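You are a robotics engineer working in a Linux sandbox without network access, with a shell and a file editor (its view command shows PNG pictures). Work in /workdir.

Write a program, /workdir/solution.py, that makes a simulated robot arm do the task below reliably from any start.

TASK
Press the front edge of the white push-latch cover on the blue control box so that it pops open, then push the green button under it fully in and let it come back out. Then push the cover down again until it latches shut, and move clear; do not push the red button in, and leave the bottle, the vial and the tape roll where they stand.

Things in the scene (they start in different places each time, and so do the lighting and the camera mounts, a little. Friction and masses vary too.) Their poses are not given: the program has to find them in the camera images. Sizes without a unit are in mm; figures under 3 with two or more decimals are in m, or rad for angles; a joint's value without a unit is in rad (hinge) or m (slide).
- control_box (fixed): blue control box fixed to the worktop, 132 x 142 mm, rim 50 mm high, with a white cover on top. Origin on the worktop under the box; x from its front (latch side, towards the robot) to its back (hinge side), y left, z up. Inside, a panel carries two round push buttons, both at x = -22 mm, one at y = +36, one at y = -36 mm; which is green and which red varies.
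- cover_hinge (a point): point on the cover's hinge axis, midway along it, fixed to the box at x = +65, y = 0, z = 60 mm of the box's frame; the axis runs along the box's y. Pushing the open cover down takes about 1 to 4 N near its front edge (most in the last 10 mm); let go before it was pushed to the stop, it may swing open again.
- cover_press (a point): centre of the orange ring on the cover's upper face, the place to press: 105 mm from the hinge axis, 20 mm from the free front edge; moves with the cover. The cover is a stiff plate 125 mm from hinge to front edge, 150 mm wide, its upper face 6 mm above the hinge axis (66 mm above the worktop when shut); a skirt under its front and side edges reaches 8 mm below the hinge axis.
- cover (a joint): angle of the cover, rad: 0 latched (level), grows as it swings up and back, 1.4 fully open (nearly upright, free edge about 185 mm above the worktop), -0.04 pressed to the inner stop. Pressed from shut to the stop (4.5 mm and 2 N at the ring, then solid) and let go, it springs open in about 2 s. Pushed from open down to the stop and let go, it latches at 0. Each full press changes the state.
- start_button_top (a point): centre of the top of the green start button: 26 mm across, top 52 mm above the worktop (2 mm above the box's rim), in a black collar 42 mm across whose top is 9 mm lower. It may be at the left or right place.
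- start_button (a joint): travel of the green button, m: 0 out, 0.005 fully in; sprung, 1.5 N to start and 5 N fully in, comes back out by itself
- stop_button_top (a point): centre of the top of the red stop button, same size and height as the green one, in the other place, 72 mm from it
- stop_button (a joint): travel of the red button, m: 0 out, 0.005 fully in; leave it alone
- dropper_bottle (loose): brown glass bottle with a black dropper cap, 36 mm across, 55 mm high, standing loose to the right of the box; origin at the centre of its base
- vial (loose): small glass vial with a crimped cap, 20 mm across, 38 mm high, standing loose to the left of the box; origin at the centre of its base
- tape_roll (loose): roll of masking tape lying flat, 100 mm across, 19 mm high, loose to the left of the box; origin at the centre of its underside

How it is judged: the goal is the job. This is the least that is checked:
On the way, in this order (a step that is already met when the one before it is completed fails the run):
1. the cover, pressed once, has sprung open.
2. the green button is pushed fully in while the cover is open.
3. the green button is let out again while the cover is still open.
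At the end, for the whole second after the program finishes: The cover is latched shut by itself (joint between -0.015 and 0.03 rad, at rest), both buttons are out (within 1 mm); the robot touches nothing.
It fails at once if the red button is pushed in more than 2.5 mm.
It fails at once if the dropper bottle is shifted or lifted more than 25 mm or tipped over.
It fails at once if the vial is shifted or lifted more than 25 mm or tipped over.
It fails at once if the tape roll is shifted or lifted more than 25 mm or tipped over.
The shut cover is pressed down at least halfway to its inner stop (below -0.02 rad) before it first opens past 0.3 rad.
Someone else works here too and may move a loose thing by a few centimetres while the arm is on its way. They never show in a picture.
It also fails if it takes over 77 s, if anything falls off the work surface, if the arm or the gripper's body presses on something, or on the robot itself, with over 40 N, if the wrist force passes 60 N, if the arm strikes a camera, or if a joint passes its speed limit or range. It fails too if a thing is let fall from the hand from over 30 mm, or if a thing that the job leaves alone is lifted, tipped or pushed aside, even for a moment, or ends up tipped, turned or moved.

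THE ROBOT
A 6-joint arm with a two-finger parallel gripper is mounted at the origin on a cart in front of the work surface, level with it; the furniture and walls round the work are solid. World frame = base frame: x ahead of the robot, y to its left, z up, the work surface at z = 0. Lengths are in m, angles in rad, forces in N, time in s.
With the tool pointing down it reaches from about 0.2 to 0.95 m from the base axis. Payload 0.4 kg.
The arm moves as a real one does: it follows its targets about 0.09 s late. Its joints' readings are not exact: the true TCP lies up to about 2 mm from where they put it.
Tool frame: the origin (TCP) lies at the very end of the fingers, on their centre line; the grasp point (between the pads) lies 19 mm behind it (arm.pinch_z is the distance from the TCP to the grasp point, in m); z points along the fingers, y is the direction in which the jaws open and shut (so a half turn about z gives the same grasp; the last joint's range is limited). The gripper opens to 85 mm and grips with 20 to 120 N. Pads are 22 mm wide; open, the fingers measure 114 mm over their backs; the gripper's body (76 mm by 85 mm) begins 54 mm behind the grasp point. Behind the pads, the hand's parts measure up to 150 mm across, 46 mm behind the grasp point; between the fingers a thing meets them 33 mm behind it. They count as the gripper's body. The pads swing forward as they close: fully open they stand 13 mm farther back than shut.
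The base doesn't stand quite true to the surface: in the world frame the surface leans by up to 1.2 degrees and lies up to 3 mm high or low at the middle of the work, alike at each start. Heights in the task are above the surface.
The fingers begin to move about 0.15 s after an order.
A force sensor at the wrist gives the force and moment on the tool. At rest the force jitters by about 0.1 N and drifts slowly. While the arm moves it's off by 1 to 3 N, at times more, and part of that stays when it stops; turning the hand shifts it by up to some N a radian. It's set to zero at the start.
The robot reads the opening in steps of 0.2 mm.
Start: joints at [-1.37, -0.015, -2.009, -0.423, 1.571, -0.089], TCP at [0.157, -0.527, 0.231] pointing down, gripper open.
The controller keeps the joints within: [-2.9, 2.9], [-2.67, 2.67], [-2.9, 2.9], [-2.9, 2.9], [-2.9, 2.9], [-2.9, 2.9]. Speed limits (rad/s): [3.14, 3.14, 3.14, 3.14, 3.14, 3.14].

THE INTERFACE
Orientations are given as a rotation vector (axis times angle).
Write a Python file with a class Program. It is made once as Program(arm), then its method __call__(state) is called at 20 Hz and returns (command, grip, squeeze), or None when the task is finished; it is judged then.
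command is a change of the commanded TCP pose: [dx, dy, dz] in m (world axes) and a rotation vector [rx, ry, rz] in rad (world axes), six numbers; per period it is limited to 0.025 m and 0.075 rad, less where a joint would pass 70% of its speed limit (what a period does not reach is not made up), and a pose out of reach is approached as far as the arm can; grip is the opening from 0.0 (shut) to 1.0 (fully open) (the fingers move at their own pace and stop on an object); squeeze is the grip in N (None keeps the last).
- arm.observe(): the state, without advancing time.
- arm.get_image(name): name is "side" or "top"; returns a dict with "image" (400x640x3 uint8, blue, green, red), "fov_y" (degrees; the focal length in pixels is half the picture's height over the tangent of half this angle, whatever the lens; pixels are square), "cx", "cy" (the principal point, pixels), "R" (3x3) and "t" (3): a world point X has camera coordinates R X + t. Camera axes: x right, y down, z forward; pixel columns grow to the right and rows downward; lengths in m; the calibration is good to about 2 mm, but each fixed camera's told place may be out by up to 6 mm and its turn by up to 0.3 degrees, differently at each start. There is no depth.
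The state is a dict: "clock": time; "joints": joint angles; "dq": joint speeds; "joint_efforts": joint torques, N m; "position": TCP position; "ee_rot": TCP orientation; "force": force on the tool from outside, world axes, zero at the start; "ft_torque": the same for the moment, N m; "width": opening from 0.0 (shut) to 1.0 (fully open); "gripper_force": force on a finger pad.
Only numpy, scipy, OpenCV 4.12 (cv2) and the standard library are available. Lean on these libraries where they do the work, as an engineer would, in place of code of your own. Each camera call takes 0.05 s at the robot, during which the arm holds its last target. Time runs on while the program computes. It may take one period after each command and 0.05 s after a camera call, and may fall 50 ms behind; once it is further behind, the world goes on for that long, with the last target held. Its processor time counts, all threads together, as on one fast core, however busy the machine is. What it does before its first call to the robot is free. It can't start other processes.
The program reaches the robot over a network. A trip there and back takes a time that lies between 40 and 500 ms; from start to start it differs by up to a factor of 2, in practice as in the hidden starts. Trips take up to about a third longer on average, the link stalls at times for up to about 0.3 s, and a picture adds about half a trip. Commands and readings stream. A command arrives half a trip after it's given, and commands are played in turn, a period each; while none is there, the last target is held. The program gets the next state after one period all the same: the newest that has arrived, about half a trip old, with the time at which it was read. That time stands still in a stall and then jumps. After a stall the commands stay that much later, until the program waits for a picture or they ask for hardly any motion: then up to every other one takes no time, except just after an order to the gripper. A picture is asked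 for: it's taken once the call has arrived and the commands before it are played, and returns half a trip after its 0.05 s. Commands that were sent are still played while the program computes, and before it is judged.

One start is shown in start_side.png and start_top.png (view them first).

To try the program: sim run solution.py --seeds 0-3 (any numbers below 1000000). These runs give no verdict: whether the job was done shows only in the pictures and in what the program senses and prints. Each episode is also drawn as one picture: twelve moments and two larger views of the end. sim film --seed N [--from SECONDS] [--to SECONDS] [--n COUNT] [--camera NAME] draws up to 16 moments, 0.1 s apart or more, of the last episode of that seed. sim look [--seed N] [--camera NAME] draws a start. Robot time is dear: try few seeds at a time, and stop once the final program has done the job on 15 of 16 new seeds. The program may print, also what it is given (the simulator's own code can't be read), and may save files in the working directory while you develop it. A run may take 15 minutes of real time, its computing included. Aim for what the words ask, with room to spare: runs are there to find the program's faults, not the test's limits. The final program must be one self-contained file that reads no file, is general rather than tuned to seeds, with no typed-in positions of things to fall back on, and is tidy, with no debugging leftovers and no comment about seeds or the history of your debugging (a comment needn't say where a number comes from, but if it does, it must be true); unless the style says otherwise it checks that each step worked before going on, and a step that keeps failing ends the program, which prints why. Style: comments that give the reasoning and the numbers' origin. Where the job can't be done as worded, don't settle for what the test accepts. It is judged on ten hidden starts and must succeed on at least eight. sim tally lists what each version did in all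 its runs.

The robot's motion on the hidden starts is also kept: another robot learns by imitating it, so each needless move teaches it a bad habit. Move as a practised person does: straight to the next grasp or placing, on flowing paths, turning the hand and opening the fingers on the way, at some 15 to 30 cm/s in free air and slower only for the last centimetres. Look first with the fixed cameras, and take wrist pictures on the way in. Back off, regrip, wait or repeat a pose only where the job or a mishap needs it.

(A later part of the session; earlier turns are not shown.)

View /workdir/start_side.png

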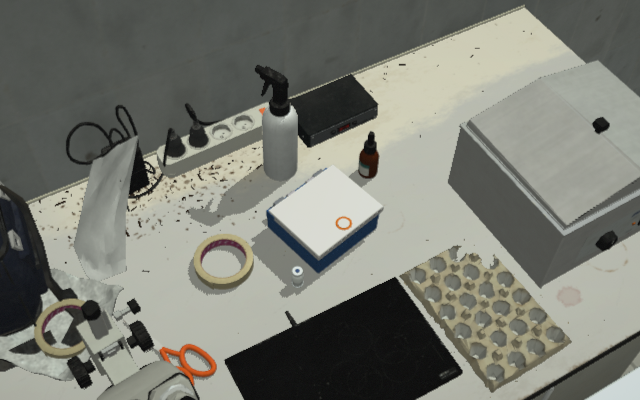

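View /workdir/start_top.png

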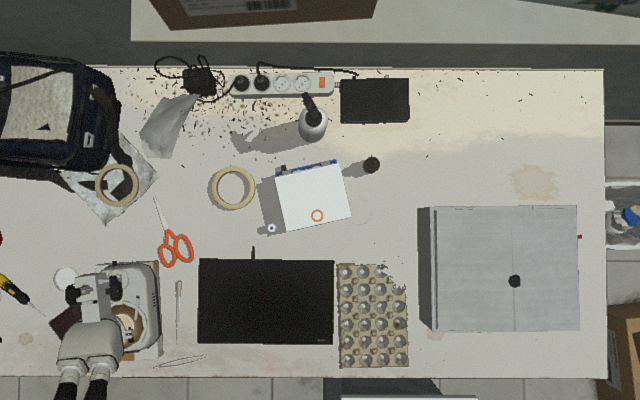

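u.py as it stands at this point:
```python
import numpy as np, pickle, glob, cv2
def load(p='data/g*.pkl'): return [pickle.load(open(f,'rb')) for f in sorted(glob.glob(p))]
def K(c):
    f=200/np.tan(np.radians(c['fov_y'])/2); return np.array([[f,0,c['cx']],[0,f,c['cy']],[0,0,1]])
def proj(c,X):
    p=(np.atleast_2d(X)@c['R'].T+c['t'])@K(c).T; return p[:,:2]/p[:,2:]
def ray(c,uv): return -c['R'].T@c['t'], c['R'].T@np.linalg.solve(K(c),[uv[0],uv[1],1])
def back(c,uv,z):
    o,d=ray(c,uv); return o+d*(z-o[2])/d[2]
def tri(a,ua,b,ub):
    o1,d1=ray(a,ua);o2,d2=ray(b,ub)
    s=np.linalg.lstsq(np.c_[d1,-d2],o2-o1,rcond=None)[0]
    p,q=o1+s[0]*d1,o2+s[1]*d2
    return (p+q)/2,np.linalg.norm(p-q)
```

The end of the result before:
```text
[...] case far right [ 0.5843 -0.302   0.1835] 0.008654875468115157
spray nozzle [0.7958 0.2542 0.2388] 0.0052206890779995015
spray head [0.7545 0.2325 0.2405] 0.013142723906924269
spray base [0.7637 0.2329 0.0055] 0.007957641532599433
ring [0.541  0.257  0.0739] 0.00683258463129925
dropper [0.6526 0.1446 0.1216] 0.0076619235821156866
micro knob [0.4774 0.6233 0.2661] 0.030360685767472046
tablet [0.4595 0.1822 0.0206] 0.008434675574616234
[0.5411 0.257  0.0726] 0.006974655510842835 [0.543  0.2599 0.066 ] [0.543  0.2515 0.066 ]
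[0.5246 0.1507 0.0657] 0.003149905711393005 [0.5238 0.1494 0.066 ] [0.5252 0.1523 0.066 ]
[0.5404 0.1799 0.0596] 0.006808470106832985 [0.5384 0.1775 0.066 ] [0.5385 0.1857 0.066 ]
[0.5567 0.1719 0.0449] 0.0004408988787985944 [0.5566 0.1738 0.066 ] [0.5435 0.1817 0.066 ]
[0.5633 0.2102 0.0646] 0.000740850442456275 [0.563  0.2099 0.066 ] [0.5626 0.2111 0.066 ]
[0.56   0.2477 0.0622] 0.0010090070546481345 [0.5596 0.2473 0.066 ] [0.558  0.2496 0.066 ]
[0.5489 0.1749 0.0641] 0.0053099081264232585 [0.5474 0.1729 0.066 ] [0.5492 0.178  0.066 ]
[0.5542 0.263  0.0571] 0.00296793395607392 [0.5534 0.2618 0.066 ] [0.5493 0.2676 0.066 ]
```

```bash
cd /workdir; cat > p1.py <<'E'
from u import *
import time
np.set_printoptions(precision=4,suppress=True)
D=load()
# bird's-eye crops to measure ring radius; obstacle estimates averaged
rows=[]
for d in D[:4]:
    r=[]
    for n in('top','side'):
        c=d[n]
        xs,ys=np.meshgrid(np.arange(.85,.45,-.001),np.arange(.42,.02,-.001),indexing='ij')
        uv=proj(c,np.c_[xs.ravel(),ys.ravel(),np.full(xs.size,.066)]).reshape(*xs.shape,2).astype(np.float32)
        r.append(cv2.remap(c['image'],uv,None,cv2.INTER_LINEAR))
    rows.append(np.vstack(r))
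cv2.imwrite('a.png',np.hstack(rows))
rows=[]
for d in D[:3]:
    r=[]
    for n in('top','side'):
        c=d[n]; im=c['image']
        im=cv2.resize(im,None,fx=4,fy=4,interpolation=cv2.INTER_CUBIC)
        for z,rad in((0,.033),(.17,.033),(.24,.015)):
            a=np.linspace(0,6.28,30)
            for p in proj(c,np.c_[.763+rad*np.cos(a),.233+rad*np.sin(a),a*0+z]): cv2.circle(im,tuple((p*4+1.5).astype(int)),1,(0,0,255),-1)
        u,v=(proj(c,[.76,.233,.12])[0]*4).astype(int)
        r.append(im[v-260:v+260,u-200:u+200])
    rows.append(np.vstack(r))
cv2.imwrite('b.png',np.hstack(rows))
E
python3 p1.py
```

View /workdir/a.png

View /workdir/b.png

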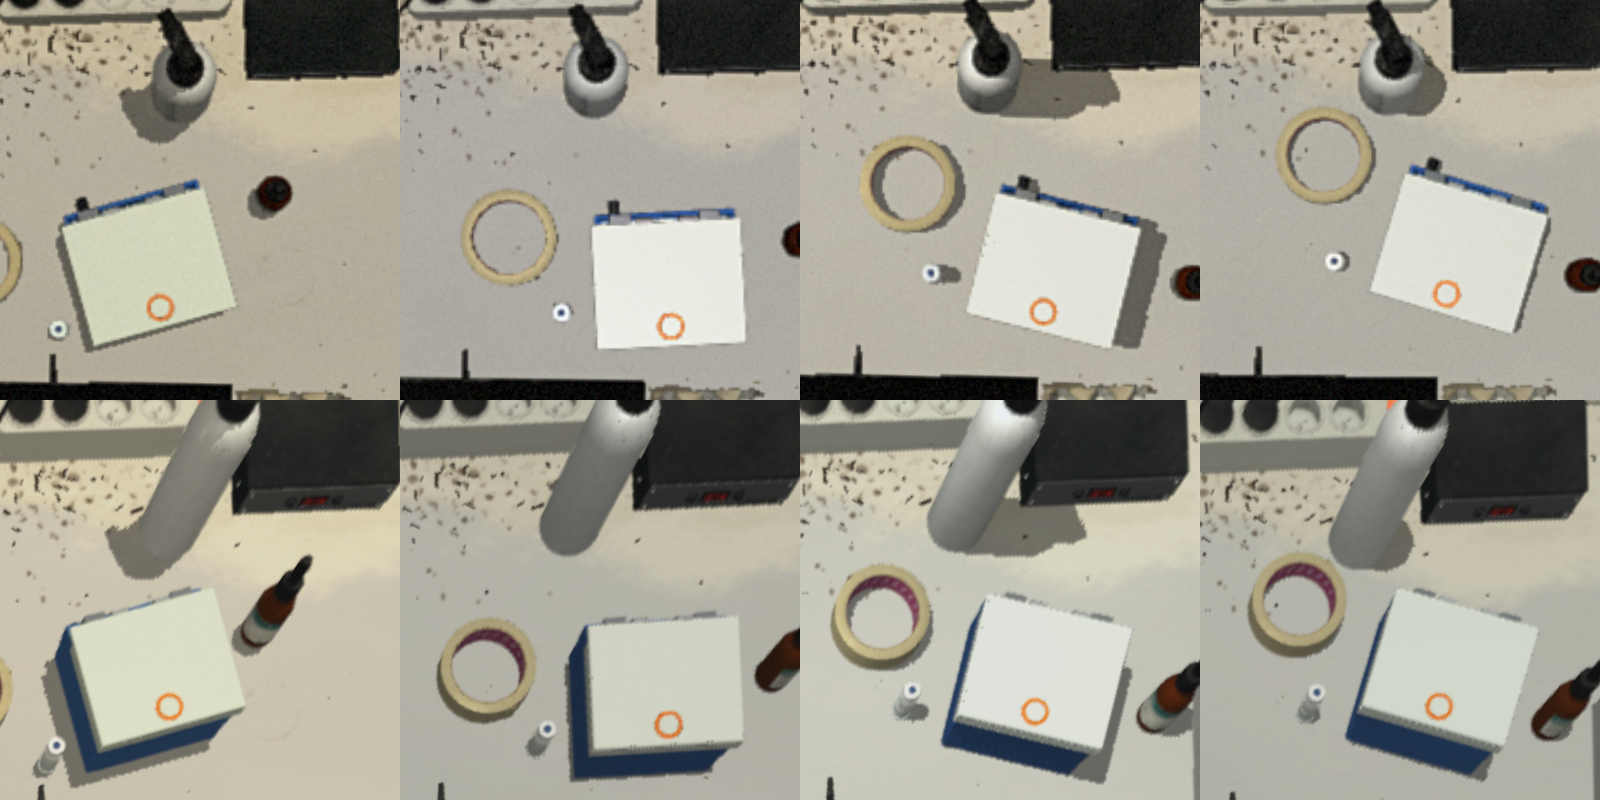

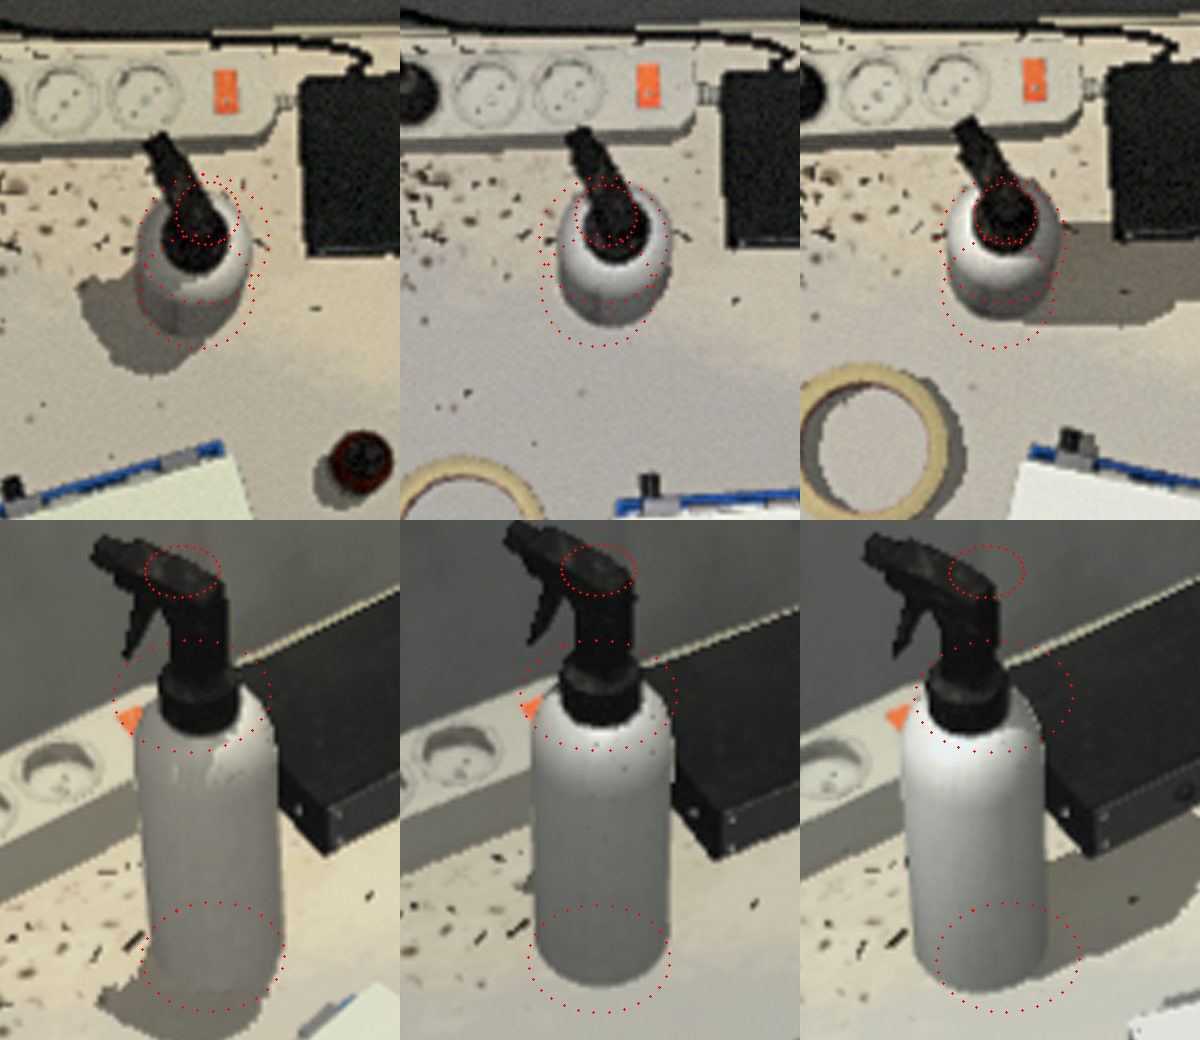

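```bash
cd /workdir; cat > vis.py <<'E'
import cv2
import numpy as np
from scipy.interpolate import CubicSpline
from scipy.spatial.transform import Rotation

HINGE = np.array([0.065, 0.0, 0.060])
RING = np.array([-0.040, 0.0, 0.066])
RING_RADIUS = 0.012
COVER_LENGTH, COVER_HALF_WIDTH, COVER_FACE = 0.125, 0.075, 0.006

class View:
    def __init__(self, shot):
        self.image = shot["image"].astype(np.float32)
        self.R, self.t = np.asarray(shot["R"]), np.asarray(shot["t"])
        self.focal = self.image.shape[0] / 2 / np.tan(np.radians(shot["fov_y"]) / 2)
        self.centre = np.array([shot["cx"], shot["cy"]])
        self.place = -self.R.T @ self.t

    def sample(self, points):
        cam = points @ self.R.T + self.t
        pixels = (self.focal * cam[..., :2] / cam[..., 2:] + self.centre).astype(np.float32)
        return cv2.remap(self.image, pixels, None, cv2.INTER_LINEAR, borderMode=cv2.BORDER_REPLICATE)

def level_grid(xs, ys, z):
    return np.stack(np.broadcast_arrays(xs[:, None], ys[None, :], z), axis=-1)

def ring_match(view, xs, ys):
    b, g, r = cv2.split(view.sample(level_grid(xs, ys, RING[2])))
    orange = (r - b) / (r + g + b + 30)
    step = xs[1] - xs[0]
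    half = round(0.018 / step)
    radius = step * np.hypot(*np.mgrid[-half:half + 1, -half:half + 1])
    template = np.exp(-0.5 * ((radius - RING_RADIUS) / 0.002) ** 2).astype(np.float32)
    return np.pad(cv2.matchTemplate(orange, template, cv2.TM_CCOEFF_NORMED), half)

def ring_near(view, guess):
    span = np.arange(-0.040, 0.0405, 0.001)
    xs, ys = guess[0] + span, guess[1] + span
    _, score, _, (j, i) = cv2.minMaxLoc(ring_match(view, xs, ys))
    return np.array([xs[i], ys[j], RING[2]]), score

def find_ring(views):
    xs, ys = np.arange(0.2, 0.95, 0.0025), np.arange(-0.6, 0.6, 0.0025)
    m = [cv2.dilate(ring_match(v, xs, ys), np.ones((9, 9))) for v in views]
    _, s, _, (j, i) = cv2.minMaxLoc(np.minimum(*m))
    return [ring_near(v, (xs[i], ys[j])) for v in views]

def yaw_score(view, ring, yaws):
    s = np.linspace(0.08, 0.92, 30)[:, None]
    c = np.array([[-0.02, -0.075], [0.105, -0.075], [0.105, 0.075], [-0.02, 0.075]])
    pts = np.vstack([a + s * (b - a) for a, b in zip(c, np.roll(c, -1, 0))])
    nrm = np.repeat([[0, -1], [1, 0], [0, 1], [-1, 0]], 30, 0)
    rot = Rotation.from_euler('z', yaws).as_matrix()
    def at(o):
        p = np.c_[pts + o * nrm, np.zeros(len(pts))]
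        return view.sample(ring + np.einsum('yij,nj->yni', rot, p))
    d = np.linalg.norm(at(0.0025) - at(-0.0025), axis=-1)
    return np.minimum(d / 40, 1).mean(1)
E
cat > t.py <<'E'
from u import *
from vis import *
import time
np.set_printoptions(precision=4,suppress=True)
yaws=np.radians(np.arange(-60,60.1,.5))
for d in load():
    t=time.process_time()
    V=[View(d[n]) for n in('top','side')]
    r=find_ring(V)
    sc=[yaw_score(v,p,yaws) for v,(p,s) in zip(V,r)]
    print(r,[(np.degrees(yaws[s.argmax()]).round(1),s.max().round(2),np.median(s).round(2)) for s in sc],round(time.process_time()-t,3))
E
python3 t.py | sed 's/np.float..//g'
cat vis.py > e1.py; cat >> e1.py <<'E'
import pickle,time
class Program:
    def __init__(s,arm):
        s.arm=arm; s.log=[]; s.shots=[]; s.g=s.run()
    def __call__(s,st):
        s.st=st
        try: c=next(s.g)
        except StopIteration:
            pickle.dump((s.log,s.shots,s.ring,s.yaw),open('/workdir/data/e%d.pkl'%time.time_ns(),'wb')); return None
        s.log.append((st,s.p.copy()))
        return c,0.0,40
    def step(s,p,rot=np.zeros(3)):
        d=p-s.p; s.p=p.copy(); return np.r_[d,rot]
    def line(s,p,T):
        a=s.p.copy();n=int(T*20)
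        for k in range(1,n+1): yield s.step(a+(p-a)*(.5-.5*np.cos(np.pi*k/n)))
    def run(s):
        s.p=s.st['position'].copy()
        sh=[s.arm.get_image(n) for n in('top','side')]; s.shots.append((0,sh))
        V=[View(x) for x in sh]; r=find_ring(V)
        yaws=np.radians(np.arange(-60,60.1,.5))
        s.yaw=yaw=yaws[sum(yaw_score(v,p,yaws) for v,(p,_) in zip(V,r)).argmax()]
        s.ring=ring=(r[0][0]+r[1][0])/2
        Rg=Rotation.from_euler('z',yaw)*Rotation.from_euler('x',np.pi)
        dr=(Rg*Rotation.from_rotvec(s.st['ee_rot']).inv()).as_rotvec()
        P0=s.p.copy();P3=ring+[0,0,.02];P1=P0+.15*(P3-P0);P1[2]=.40;P2=P3.copy();P2[2]=.45
        n=100;u0=0
        for k in range(1,n+1):
            u=.5-.5*np.cos(np.pi*k/n)
            yield s.step((1-u)**3*P0+3*u*(1-u)**2*P1+3*u*u*(1-u)*P2+u**3*P3,dr*(u-u0));u0=u
        for k in range(12): yield s.step(s.p)
        f0=s.st['force'][2]
        yield from s.line(ring+[0,0,.010],.5)
        while s.st['force'][2]-f0<8 and s.p[2]>.05: yield s.step(s.p-[0,0,.0003])
        for k in range(12): yield s.step(s.p)
        ex=np.array([np.cos(yaw),np.sin(yaw),0])
        yield from s.line(s.p+[0,0,.012],.3)
        yield from s.line(ring-.06*ex+[0,0,.03],.5)
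        for k in range(7):
            s.shots.append((s.st['clock'],[s.arm.get_image(n) for n in('top','side')]))
            yield s.step(s.p)
E
sim run e1.py --seeds 0-0
```

```text
[(array([0.543, 0.26 , 0.066]), 0.9441936016082764), (array([0.544, 0.251, 0.066]), 0.9469817876815796)] [((15.5), (1.0), (0.3)), ((16.5), (0.92), (0.3))] 0.142
[(array([0.524 , 0.1495, 0.066 ]), 0.9553986191749573), (array([0.526 , 0.1515, 0.066 ]), 0.9527277946472168)] [((2.5), (1.0), (0.26)), ((3.5), (0.99), (0.3))] 0.058
[(array([0.538, 0.177, 0.066]), 0.9378607869148254), (array([0.539, 0.185, 0.066]), 0.9411746263504028)] [((-14.5), (1.0), (0.26)), ((-13.5), (0.99), (0.28))] 0.077
[(array([0.5565, 0.174 , 0.066 ]), 0.9603085517883301), (array([0.5445, 0.181 , 0.066 ]), 0.9279189109802246)] [((-18.0), (1.0), (0.25)), ((-14.0), (0.9), (0.26))] 0.051
[(array([0.5625, 0.21  , 0.066 ]), 0.9475443363189697), (array([0.5635, 0.211 , 0.066 ]), 0.9344257116317749)] [((-16.5), (0.78), (0.26)), ((-12.0), (0.84), (0.26))] 0.05
[(array([0.56 , 0.248, 0.066]), 0.9372251033782959), (array([0.559, 0.249, 0.066]), 0.9371467232704163)] [((-7.5), (0.99), (0.27)), ((-6.5), (0.93), (0.3))] 0.056
[(array([0.547 , 0.1735, 0.066 ]), 0.9474396705627441), (array([0.55  , 0.1775, 0.066 ]), 0.9431779980659485)] [((-5.0), (0.8), (0.28)), ((-3.5), (0.91), (0.29))] 0.054
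[(array([0.5535, 0.2625, 0.066 ]), 0.9444133043289185), (array([0.5495, 0.2675, 0.066 ]), 0.9353229403495789)] [((-10.0), (0.97), (0.25)), ((-9.0), (0.95), (0.27))] 0.063
seed 0: ran (17.03 s, 0.05 s of it while the program computed)
  peaks (forces smoothed over 0.04 s; joint_speed as a share of its limit): {'wrist_N': 22.79, 'joint_speed': 0.29}
seed 0 drawn, picture: /workdir/pics/film_9_0.png
1 run
```

View /workdir/pics/film_9_0.png

```bash
cd /workdir; python3 - <<'E'
from u import *
np.set_printoptions(precision=1,suppress=True,linewidth=200)
log,shots,ring,yaw=load('data/e*.pkl')[-1]
print(ring*1000,yaw)
for i,(s,p) in enumerate(log):
    if i%6==0 or i>100: print(i,'%.3f'%s['clock'],p*1000,s['position']*1000,s['force'],round(s['width'],2))
rows=[]
for t,sh in shots[1:]:
    r=[]
    for c in sh:
        u,v=proj(c,ring+[.03,0,.03])[0].astype(int)
        r.append(cv2.resize(c['image'][v-90:v+90,u-80:u+80],None,fx=1.7,fy=1.7,interpolation=cv2.INTER_CUBIC))
    rows.append(np.vstack(r));print(t)
cv2.imwrite('a.png',np.hstack(rows))
cv2.imwrite('b.png',cv2.resize(np.vstack([c['image'] for c in shots[-1][1]]),None,fx=2,fy=2,interpolation=cv2.INTER_CUBIC))
E
```

View /workdir/a.png

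View /workdir/b.png

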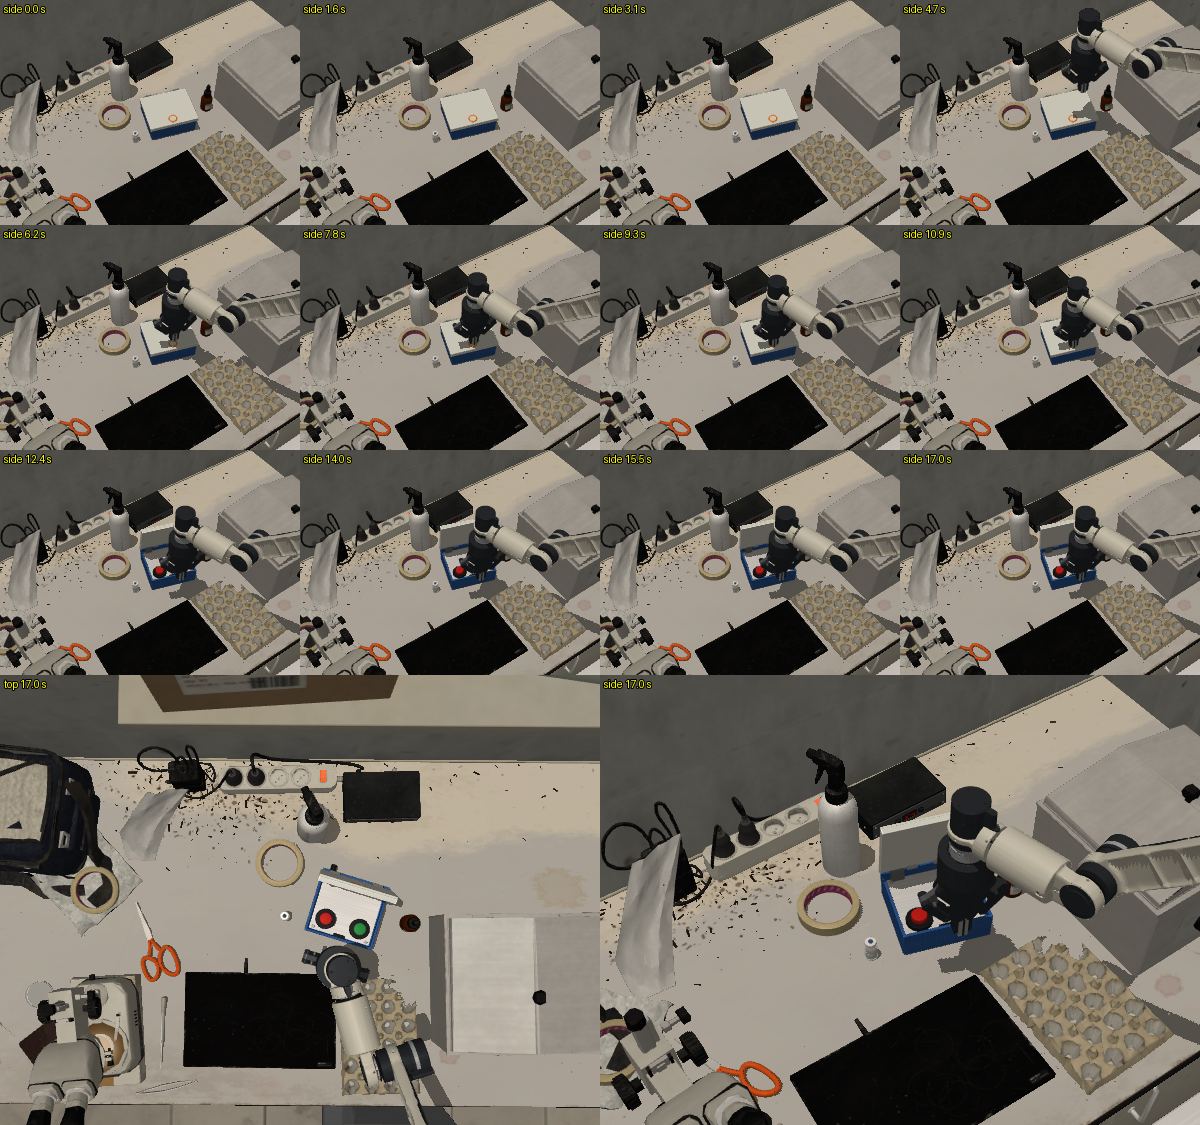

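```text
[550.5 177.5  66. ] -0.29670597283903605
0 0.000 [ 157.  -524.8  228.8] [ 157.  -524.9  228.7] [0. 0. 0.] 1.0
6 0.808 [ 159.2 -520.9  234.8] [ 157.  -524.9  229.1] [-0.2 -0.1 -0.1] 0.99
12 1.108 [ 165.6 -509.5  249.2] [ 157.4 -522.8  235.6] [-0.1  0.1 -0.5] 0.5
18 1.408 [ 178.1 -487.2  270.2] [ 165.1 -512.2  250.9] [-0.3  0.6 -0.6] 0.0
24 1.683 [ 198.7 -450.4  295.2] [ 176.4 -493.8  271.5] [-0.6 -0.1 -0.4] 0.0
30 2.000 [ 229.  -396.4  320.7] [ 197.4 -456.3  297.3] [-0.5 -0.2 -0.2] 0.0
36 2.275 [ 268.7 -325.4  342.5] [ 224.1 -408.7  320.9] [-0.1  0.3  0.3] 0.0
42 2.592 [ 316.1 -240.9  356.5] [ 264.8 -336.1  344.8] [-1.5 -0.3 -0. ] 0.0
48 2.900 [ 367.3 -149.5  359. ] [ 312.9 -250.3  360.2] [-0.4 -0.7  0.4] 0.0
54 3.217 [417.7 -59.4 347.6] [ 365.3 -153.1  361.9] [-1.4 -0.9  0.3] 0.0
60 3.492 [462.8  21.1 321.9] [411.  -69.1 351.1] [-0.9  0.6 -0.6] 0.0
66 3.808 [499.1  85.7 283.6] [458.6  17.7 325.4] [-0.7 -0.3 -0.4] 0.0
72 4.108 [524.7 131.4 236.7] [494.8  83.2 287.9] [-0.7 -0.3  0.5] 0.0
78 4.408 [540.2 159.  187.2] [521.4 130.1 242.7] [-2.1  0.7  0. ] 0.0
84 4.708 [547.6 172.4 141.9] [539.2 158.5 195.7] [-1.7 -0.7  0.4] 0.0
90 5.000 [550.1 176.8 107.2] [547.7 170.1 151. ] [-1.1 -0.7 -0.2] 0.0
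96 5.308 [550.5 177.5  88.4] [550.7 174.9 113.7] [-1.2 -0.9 -0.8] 0.0
101 5.558 [550.5 177.5  86. ] [550.7 175.3  94.2] [-1.6 -0.3  0.2] 0.0
102 5.608 [550.5 177.5  86. ] [550.7 175.3  92. ] [-1.7 -0.1 -0.1] 0.0
103 5.658 [550.5 177.5  86. ] [550.7 175.3  90.4] [-1.5 -0.3 -0.2] 0.0
104 5.708 [550.5 177.5  86. ] [550.7 175.3  89.4] [-1.5 -0.8 -0.1] 0.0
105 5.767 [550.5 177.5  86. ] [550.7 175.3  88.8] [-1.5 -0.5 -0.2] 0.0
106 5.808 [550.5 177.5  86. ] [550.8 175.3  88.8] [-1.5 -0.3 -0.1] 0.0
107 5.858 [550.5 177.5  86. ] [550.8 175.3  88.8] [-1.5 -0.3 -0. ] 0.0
108 5.900 [550.5 177.5  86. ] [550.8 175.3  88.8] [-1.6 -0.4  0. ] 0.0
109 5.958 [550.5 177.5  86. ] [550.8 175.3  88.8] [-1.6 -0.3 -0.2] 0.0
110 6.008 [550.5 177.5  86. ] [550.8 175.3  88.8] [-1.6 -0.3 -0. ] 0.0
111 6.058 [550.5 177.5  86. ] [550.8 175.3  88.8] [-1.5 -0.4 -0. ] 0.0
112 6.075 [550.5 177.5  85.8] [550.8 175.3  88.8] [-1.6 -0.4  0. ] 0.0
113 6.117 [550.5 177.5  85. ] [550.8 175.3  88.8] [-1.6 -0.4 -0.1] 0.0
114 6.175 [550.5 177.5  83.9] [550.8 175.3  88.8] [-1.6 -0.4 -0. ] 0.0
115 6.250 [550.5 177.5  82.5] [550.8 175.3  88.8] [-1.6 -0.3 -0. ] 0.0
116 6.300 [550.5 177.5  81. ] [550.8 175.3  88.8] [-1.7 -0.4  0. ] 0.0
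117 6.350 [550.5 177.5  79.5] [550.7 175.3  88.6] [-1.6 -0.3  0.1] 0.0
118 6.400 [550.5 177.5  78.1] [550.7 175.3  88.3] [-1.6 -0.4  0. ] 0.0
119 6.450 [550.5 177.5  77. ] [550.8 175.3  87.7] [-1.6 -0.3  0.1] 0.0
120 6.517 [550.5 177.5  76.2] [550.8 175.3  86.2] [-2.  -0.7  0. ] 0.0
121 6.567 [550.5 177.5  76. ] [550.7 175.3  84.8] [-2.1 -0.7 -0.1] 0.0
122 6.617 [550.5 177.5  75.7] [550.7 175.3  83.2] [-1.8 -0.2  0. ] 0.0
123 6.650 [550.5 177.5  75.4] [550.6 175.3  82.2] [-1.5 -0.4 -0.1] 0.0
124 6.717 [550.5 177.5  75.1] [550.5 175.3  80.3] [-1.5 -0.4  0. ] 0.0
125 6.758 [550.5 177.5  74.8] [550.5 175.3  79.4] [-1.8 -0.3 -0.1] 0.0
126 6.808 [550.5 177.5  74.5] [550.5 175.3  78.7] [-1.8 -0.5 -0.3] 0.0
127 6.842 [550.5 177.5  74.2] [550.5 175.3  78.5] [-1.8 -0.3 -0.2] 0.0
128 6.908 [550.5 177.5  73.9] [550.7 175.3  78.2] [-2.  -0.1  0.1] 0.0
129 6.967 [550.5 177.5  73.6] [550.7 175.3  77.9] [-1.9 -0.3  0. ] 0.0
130 6.992 [550.5 177.5  73.3] [550.7 175.3  77.8] [-1.7 -0.2  0. ] 0.0
131 7.033 [550.5 177.5  73. ] [550.7 175.3  77.6] [-1.7 -0.6 -0.1] 0.0
132 7.108 [550.5 177.5  72.7] [550.7 175.3  77.1] [-2.  -0.1  0. ] 0.0
133 7.158 [550.5 177.5  72.4] [550.7 175.3  76.8] [-1.8 -0.1  0.3] 0.0
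134 7.192 [550.5 177.5  72.1] [550.7 175.3  76.6] [-1.7 -0.2  0.2] 0.0
135 7.250 [550.5 177.5  71.8] [550.7 175.3  76.3] [-1.8 -0.2 -0.3] 0.0
136 7.300 [550.5 177.5  71.5] [550.7 175.3  76. ] [-1.6 -0.3 -0.1] 0.0
137 7.358 [550.5 177.5  71.2] [550.7 175.3  75.6] [-1.6 -0.4 -0.1] 0.0
138 7.408 [550.5 177.5  70.9] [550.7 175.3  75.3] [-1.8 -0.4  0. ] 0.0
139 7.442 [550.5 177.5  70.6] [550.7 175.3  75.1] [-1.7 -0.3 -0.2] 0.0
140 7.508 [550.5 177.5  70.3] [550.7 175.3  74.7] [-1.6 -0.3 -0.2] 0.0
141 7.558 [550.5 177.5  70. ] [550.7 175.3  74.4] [-1.4 -0.3 -0.1] 0.0
142 7.617 [550.5 177.5  69.7] [550.7 175.3  74. ] [-1.5 -0.3 -0.1] 0.0
143 7.650 [550.5 177.5  69.4] [550.7 175.3  73.8] [-1.5 -0.4 -0.1] 0.0
144 7.692 [550.5 177.5  69.1] [550.7 175.3  73.6] [-1.4 -0.1 -0. ] 0.0
145 7.758 [550.5 177.5  68.8] [550.7 175.3  73.2] [-1.4 -0.1 -0.1] 0.0
146 7.808 [550.5 177.5  68.5] [550.7 175.3  72.9] [-1.3 -0.2 -0.2] 0.0
147 7.858 [550.5 177.5  68.2] [550.7 175.3  72.6] [-1.3 -0.3  0.1] 0.0
148 7.900 [550.5 177.5  67.9] [550.7 175.3  72.3] [-1.4 -0.1  0. ] 0.0
149 7.958 [550.5 177.5  67.6] [550.7 175.3  72. ] [-1.5 -0.3 -0. ] 0.0
150 8.000 [550.5 177.5  67.3] [550.7 175.3  71.7] [-1.6 -0.3  0. ] 0.0
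151 8.058 [550.5 177.5  67. ] [550.7 175.3  71.4] [-1.4 -0.2 -0.1] 0.0
152 8.108 [550.5 177.5  66.7] [550.7 175.3  71.1] [-1.4 -0.3  0.1] 0.0
153 8.150 [550.5 177.5  66.4] [550.7 175.3  70.8] [-1.6 -0.3  0.1] 0.0
154 8.192 [550.5 177.5  66.1] [550.7 175.3  70.6] [-1.5 -0.2  0.1] 0.0
155 8.242 [550.5 177.5  65.8] [550.7 175.3  70.3] [-1.6 -0.4  0.2] 0.0
156 8.308 [550.5 177.5  65.5] [550.7 175.3  69.9] [-1.7 -0.5  0.2] 0.0
157 8.350 [550.5 177.5  65.2] [550.7 175.3  69.6] [-1.8 -0.6  0.4] 0.0
158 8.400 [550.5 177.5  64.9] [550.7 175.3  69.3] [-1.7 -0.5  0.3] 0.0
159 8.467 [550.5 177.5  64.6] [550.7 175.3  68.9] [-1.8 -0.5  0.2] 0.0
160 8.517 [550.5 177.5  64.3] [550.7 175.3  68.6] [-1.7 -0.3  0.1] 0.0
161 8.525 [550.5 177.5  64. ] [550.7 175.3  68.6] [-1.7 -0.3  0.1] 0.0
162 8.617 [550.5 177.5  63.7] [550.7 175.3  68. ] [-1.7 -0.7  0. ] 0.0
163 8.650 [550.5 177.5  63.4] [550.7 175.3  67.8] [-1.7 -0.7 -0.1] 0.0
164 8.708 [550.5 177.5  63.1] [550.7 175.3  67.5] [-1.7 -0.6  0.2] 0.0
165 8.758 [550.5 177.5  62.8] [550.7 175.3  67.2] [-1.4 -0.3  0. ] 0.0
166 8.808 [550.5 177.5  62.5] [550.7 175.3  66.9] [-1.6 -0.4 -0. ] 0.0
167 8.858 [550.5 177.5  62.2] [550.7 175.3  66.6] [-1.7 -0.4 -0.1] 0.0
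168 8.892 [550.5 177.5  61.9] [550.7 175.3  66.4] [-1.7 -0.4  0.1] 0.0
169 8.942 [550.5 177.5  61.6] [550.7 175.3  66.1] [-1.8 -0.5  0. ] 0.0
170 8.975 [550.5 177.5  61.3] [550.7 175.3  65.9] [-1.7 -0.7  0.2] 0.0
171 9.058 [550.5 177.5  61. ] [550.7 175.3  65.4] [-2.  -0.6  0. ] 0.0
172 9.100 [550.5 177.5  60.7] [550.7 175.3  65.1] [-1.9 -0.5  0. ] 0.0
173 9.142 [550.5 177.5  60.4] [550.7 175.3  64.9] [-1.7 -0.5  0.2] 0.0
174 9.208 [550.5 177.5  60.1] [550.7 175.3  64.5] [-1.9 -0.7 -0. ] 0.0
175 9.250 [550.5 177.5  59.8] [550.7 175.3  64.3] [-1.8 -0.5  0.2] 0.0
176 9.308 [550.5 177.5  59.5] [550.8 175.3  64.1] [-3.7 -1.1  2.4] 0.0
177 9.358 [550.5 177.5  59.2] [550.8 175.3  63.9] [-3.2 -0.7  2.1] 0.0
178 9.383 [550.5 177.5  58.9] [550.7 175.3  63.7] [-3.2 -0.8  2.1] 0.0
179 9.433 [550.5 177.5  58.6] [550.7 175.3  63.4] [-3.4 -0.8  2.1] 0.0
180 9.450 [550.5 177.5  58.3] [550.7 175.3  63.3] [-3.4 -0.8  2.1] 0.0
181 9.542 [550.5 177.5  58. ] [550.7 175.3  62.7] [-3.2 -0.9  1.8] 0.0
182 9.592 [550.5 177.5  57.7] [550.7 175.3  62.3] [-3.2 -0.9  2.1] 0.0
183 9.658 [550.5 177.5  57.4] [550.7 175.3  61.9] [-3.3 -1.2  2.1] 0.0
184 9.708 [550.5 177.5  57.1] [550.7 175.3  61.6] [-3.5 -1.   1.9] 0.0
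185 9.758 [550.5 177.5  56.8] [550.7 175.3  61.3] [-3.3 -1.1  1.9] 0.0
186 9.792 [550.5 177.5  56.5] [550.7 175.3  61.1] [-3.5 -0.9  1.9] 0.0
187 9.867 [550.5 177.5  56.2] [550.7 175.3  60.6] [-3.4 -1.   1.9] 0.0
188 9.900 [550.5 177.5  55.9] [550.7 175.3  60.4] [-3.5 -0.9  2. ] 0.0
189 9.958 [550.5 177.5  55.6] [550.7 175.3  60. ] [-3.5 -1.1  2.1] 0.0
190 10.008 [550.5 177.5  55.3] [550.6 175.3  59.7] [-3.6 -1.   2. ] 0.0
191 10.058 [550.5 177.5  55. ] [550.7 175.3  59.5] [-5.  -1.1  4.2] 0.0
192 10.092 [550.5 177.5  54.7] [550.7 175.3  59.5] [-6.6 -1.6  6. ] 0.0
193 10.142 [550.5 177.5  54.7] [550.8 175.3  59.4] [-8.4 -1.9  8. ] 0.0
194 10.192 [550.5 177.5  54.7] [550.8 175.4  59.4] [-9.9 -2.3 10.1] 0.0
195 10.267 [550.5 177.5  54.7] [550.8 175.4  59.3] [-12.4  -3.2  12.7] 0.0
196 10.317 [550.5 177.5  54.7] [550.9 175.4  59.3] [-13.9  -3.9  14.7] 0.0
197 10.358 [550.5 177.5  54.7] [550.9 175.4  59.2] [-15.2  -4.3  16.4] 0.0
198 10.408 [550.5 177.5  54.7] [550.9 175.4  59.2] [-16.2  -4.4  17.3] 0.0
199 10.433 [550.5 177.5  54.7] [550.9 175.4  59.2] [-16.1  -4.5  17.3] 0.0
200 10.508 [550.5 177.5  54.7] [550.9 175.4  59.2] [-16.1  -4.4  17.4] 0.0
201 10.558 [550.5 177.5  54.7] [550.9 175.4  59.2] [-16.2  -4.4  17.4] 0.0
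202 10.608 [550.5 177.5  54.7] [550.9 175.4  59.2] [-16.2  -4.5  17.3] 0.0
203 10.658 [550.5 177.5  54.7] [550.9 175.4  59.2] [-16.   -4.5  17.3] 0.0
204 10.708 [550.5 177.5  54.7] [550.9 175.4  59.2] [-16.2  -4.5  17.3] 0.0
205 10.758 [550.5 177.5  55.5] [550.9 175.4  59.2] [-16.2  -4.5  17.3] 0.0
206 10.817 [550.5 177.5  57.7] [550.9 175.4  59.2] [-16.2  -4.4  17.3] 0.0
207 10.867 [550.5 177.5  60.7] [550.9 175.4  59.2] [-16.1  -4.4  17.3] 0.0
208 10.908 [550.5 177.5  63.7] [550.9 175.4  59.2] [-16.   -4.4  17.3] 0.0
209 10.958 [550.5 177.5  65.9] [550.9 175.4  59.2] [-16.1  -4.4  17.3] 0.0
210 11.000 [550.5 177.5  66.7] [550.9 175.4  59.2] [-16.   -4.4  17.3] 0.0
211 11.067 [549.1 177.9  67.4] [550.7 175.4  59.4] [-7.9 -2.3  7.9] 0.0
212 11.083 [545.  179.2  69.5] [550.6 175.3  59.5] [-3.6 -1.1  3.2] 0.0
213 11.133 [538.7 181.1  72.7] [550.  175.2  60.4] [-0.8 -0.4  1.1] -0.0
214 11.208 [530.7 183.6  76.8] [549.3 175.   63.2] [-1.   0.2  0.6] -0.0
215 11.258 [521.8 186.3  81.4] [549.5 175.   65.4] [-1.8 -0.8  1.7] 0.0
216 11.308 [512.9 189.   85.9] [549.4 175.   67.1] [-0.5 -1.1  0.7] -0.0
217 11.342 [504.9 191.4  90. ] [549.  175.3  68.5] [-0.5 -0.9 -0.1] 0.0
218 11.408 [498.6 193.4  93.2] [545.2 177.   72.6] [ 0.7 -1.6 -0.1] 0.0
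219 11.458 [494.5 194.6  95.3] [539.1 179.   76. ] [-0.2 -0.7 -0.5] 0.0
220 11.500 [493.1 195.   96. ] [532.7 181.   79.3] [-0.8 -1.2 -1.2] 0.0
221 11.558 [493.1 195.   96. ] [522.6 184.2  84.2] [-2.2 -0.6  0. ] 0.0
222 12.150 [493.1 195.   96. ] [493.4 192.8  98.4] [-1.4 -0.4 -0.2] 0.0
223 12.742 [493.1 195.   96. ] [493.6 192.   98.6] [-1.6 -0.2 -0. ] 0.0
224 13.317 [493.1 195.   96. ] [493.6 192.   98.6] [-1.5 -0.3 -0.1] 0.0
225 13.875 [493.1 195.   96. ] [493.6 192.   98.6] [-1.7 -0.2  0. ] 0.0
226 14.475 [493.1 195.   96. ] [493.6 192.   98.6] [-1.6 -0.2 -0. ] 0.0
227 15.017 [493.1 195.   96. ] [493.6 192.   98.6] [-1.8 -0.2 -0. ] 0.0
11.5583
12.15
12.7417
13.3167
13.875
14.475
15.0167
```

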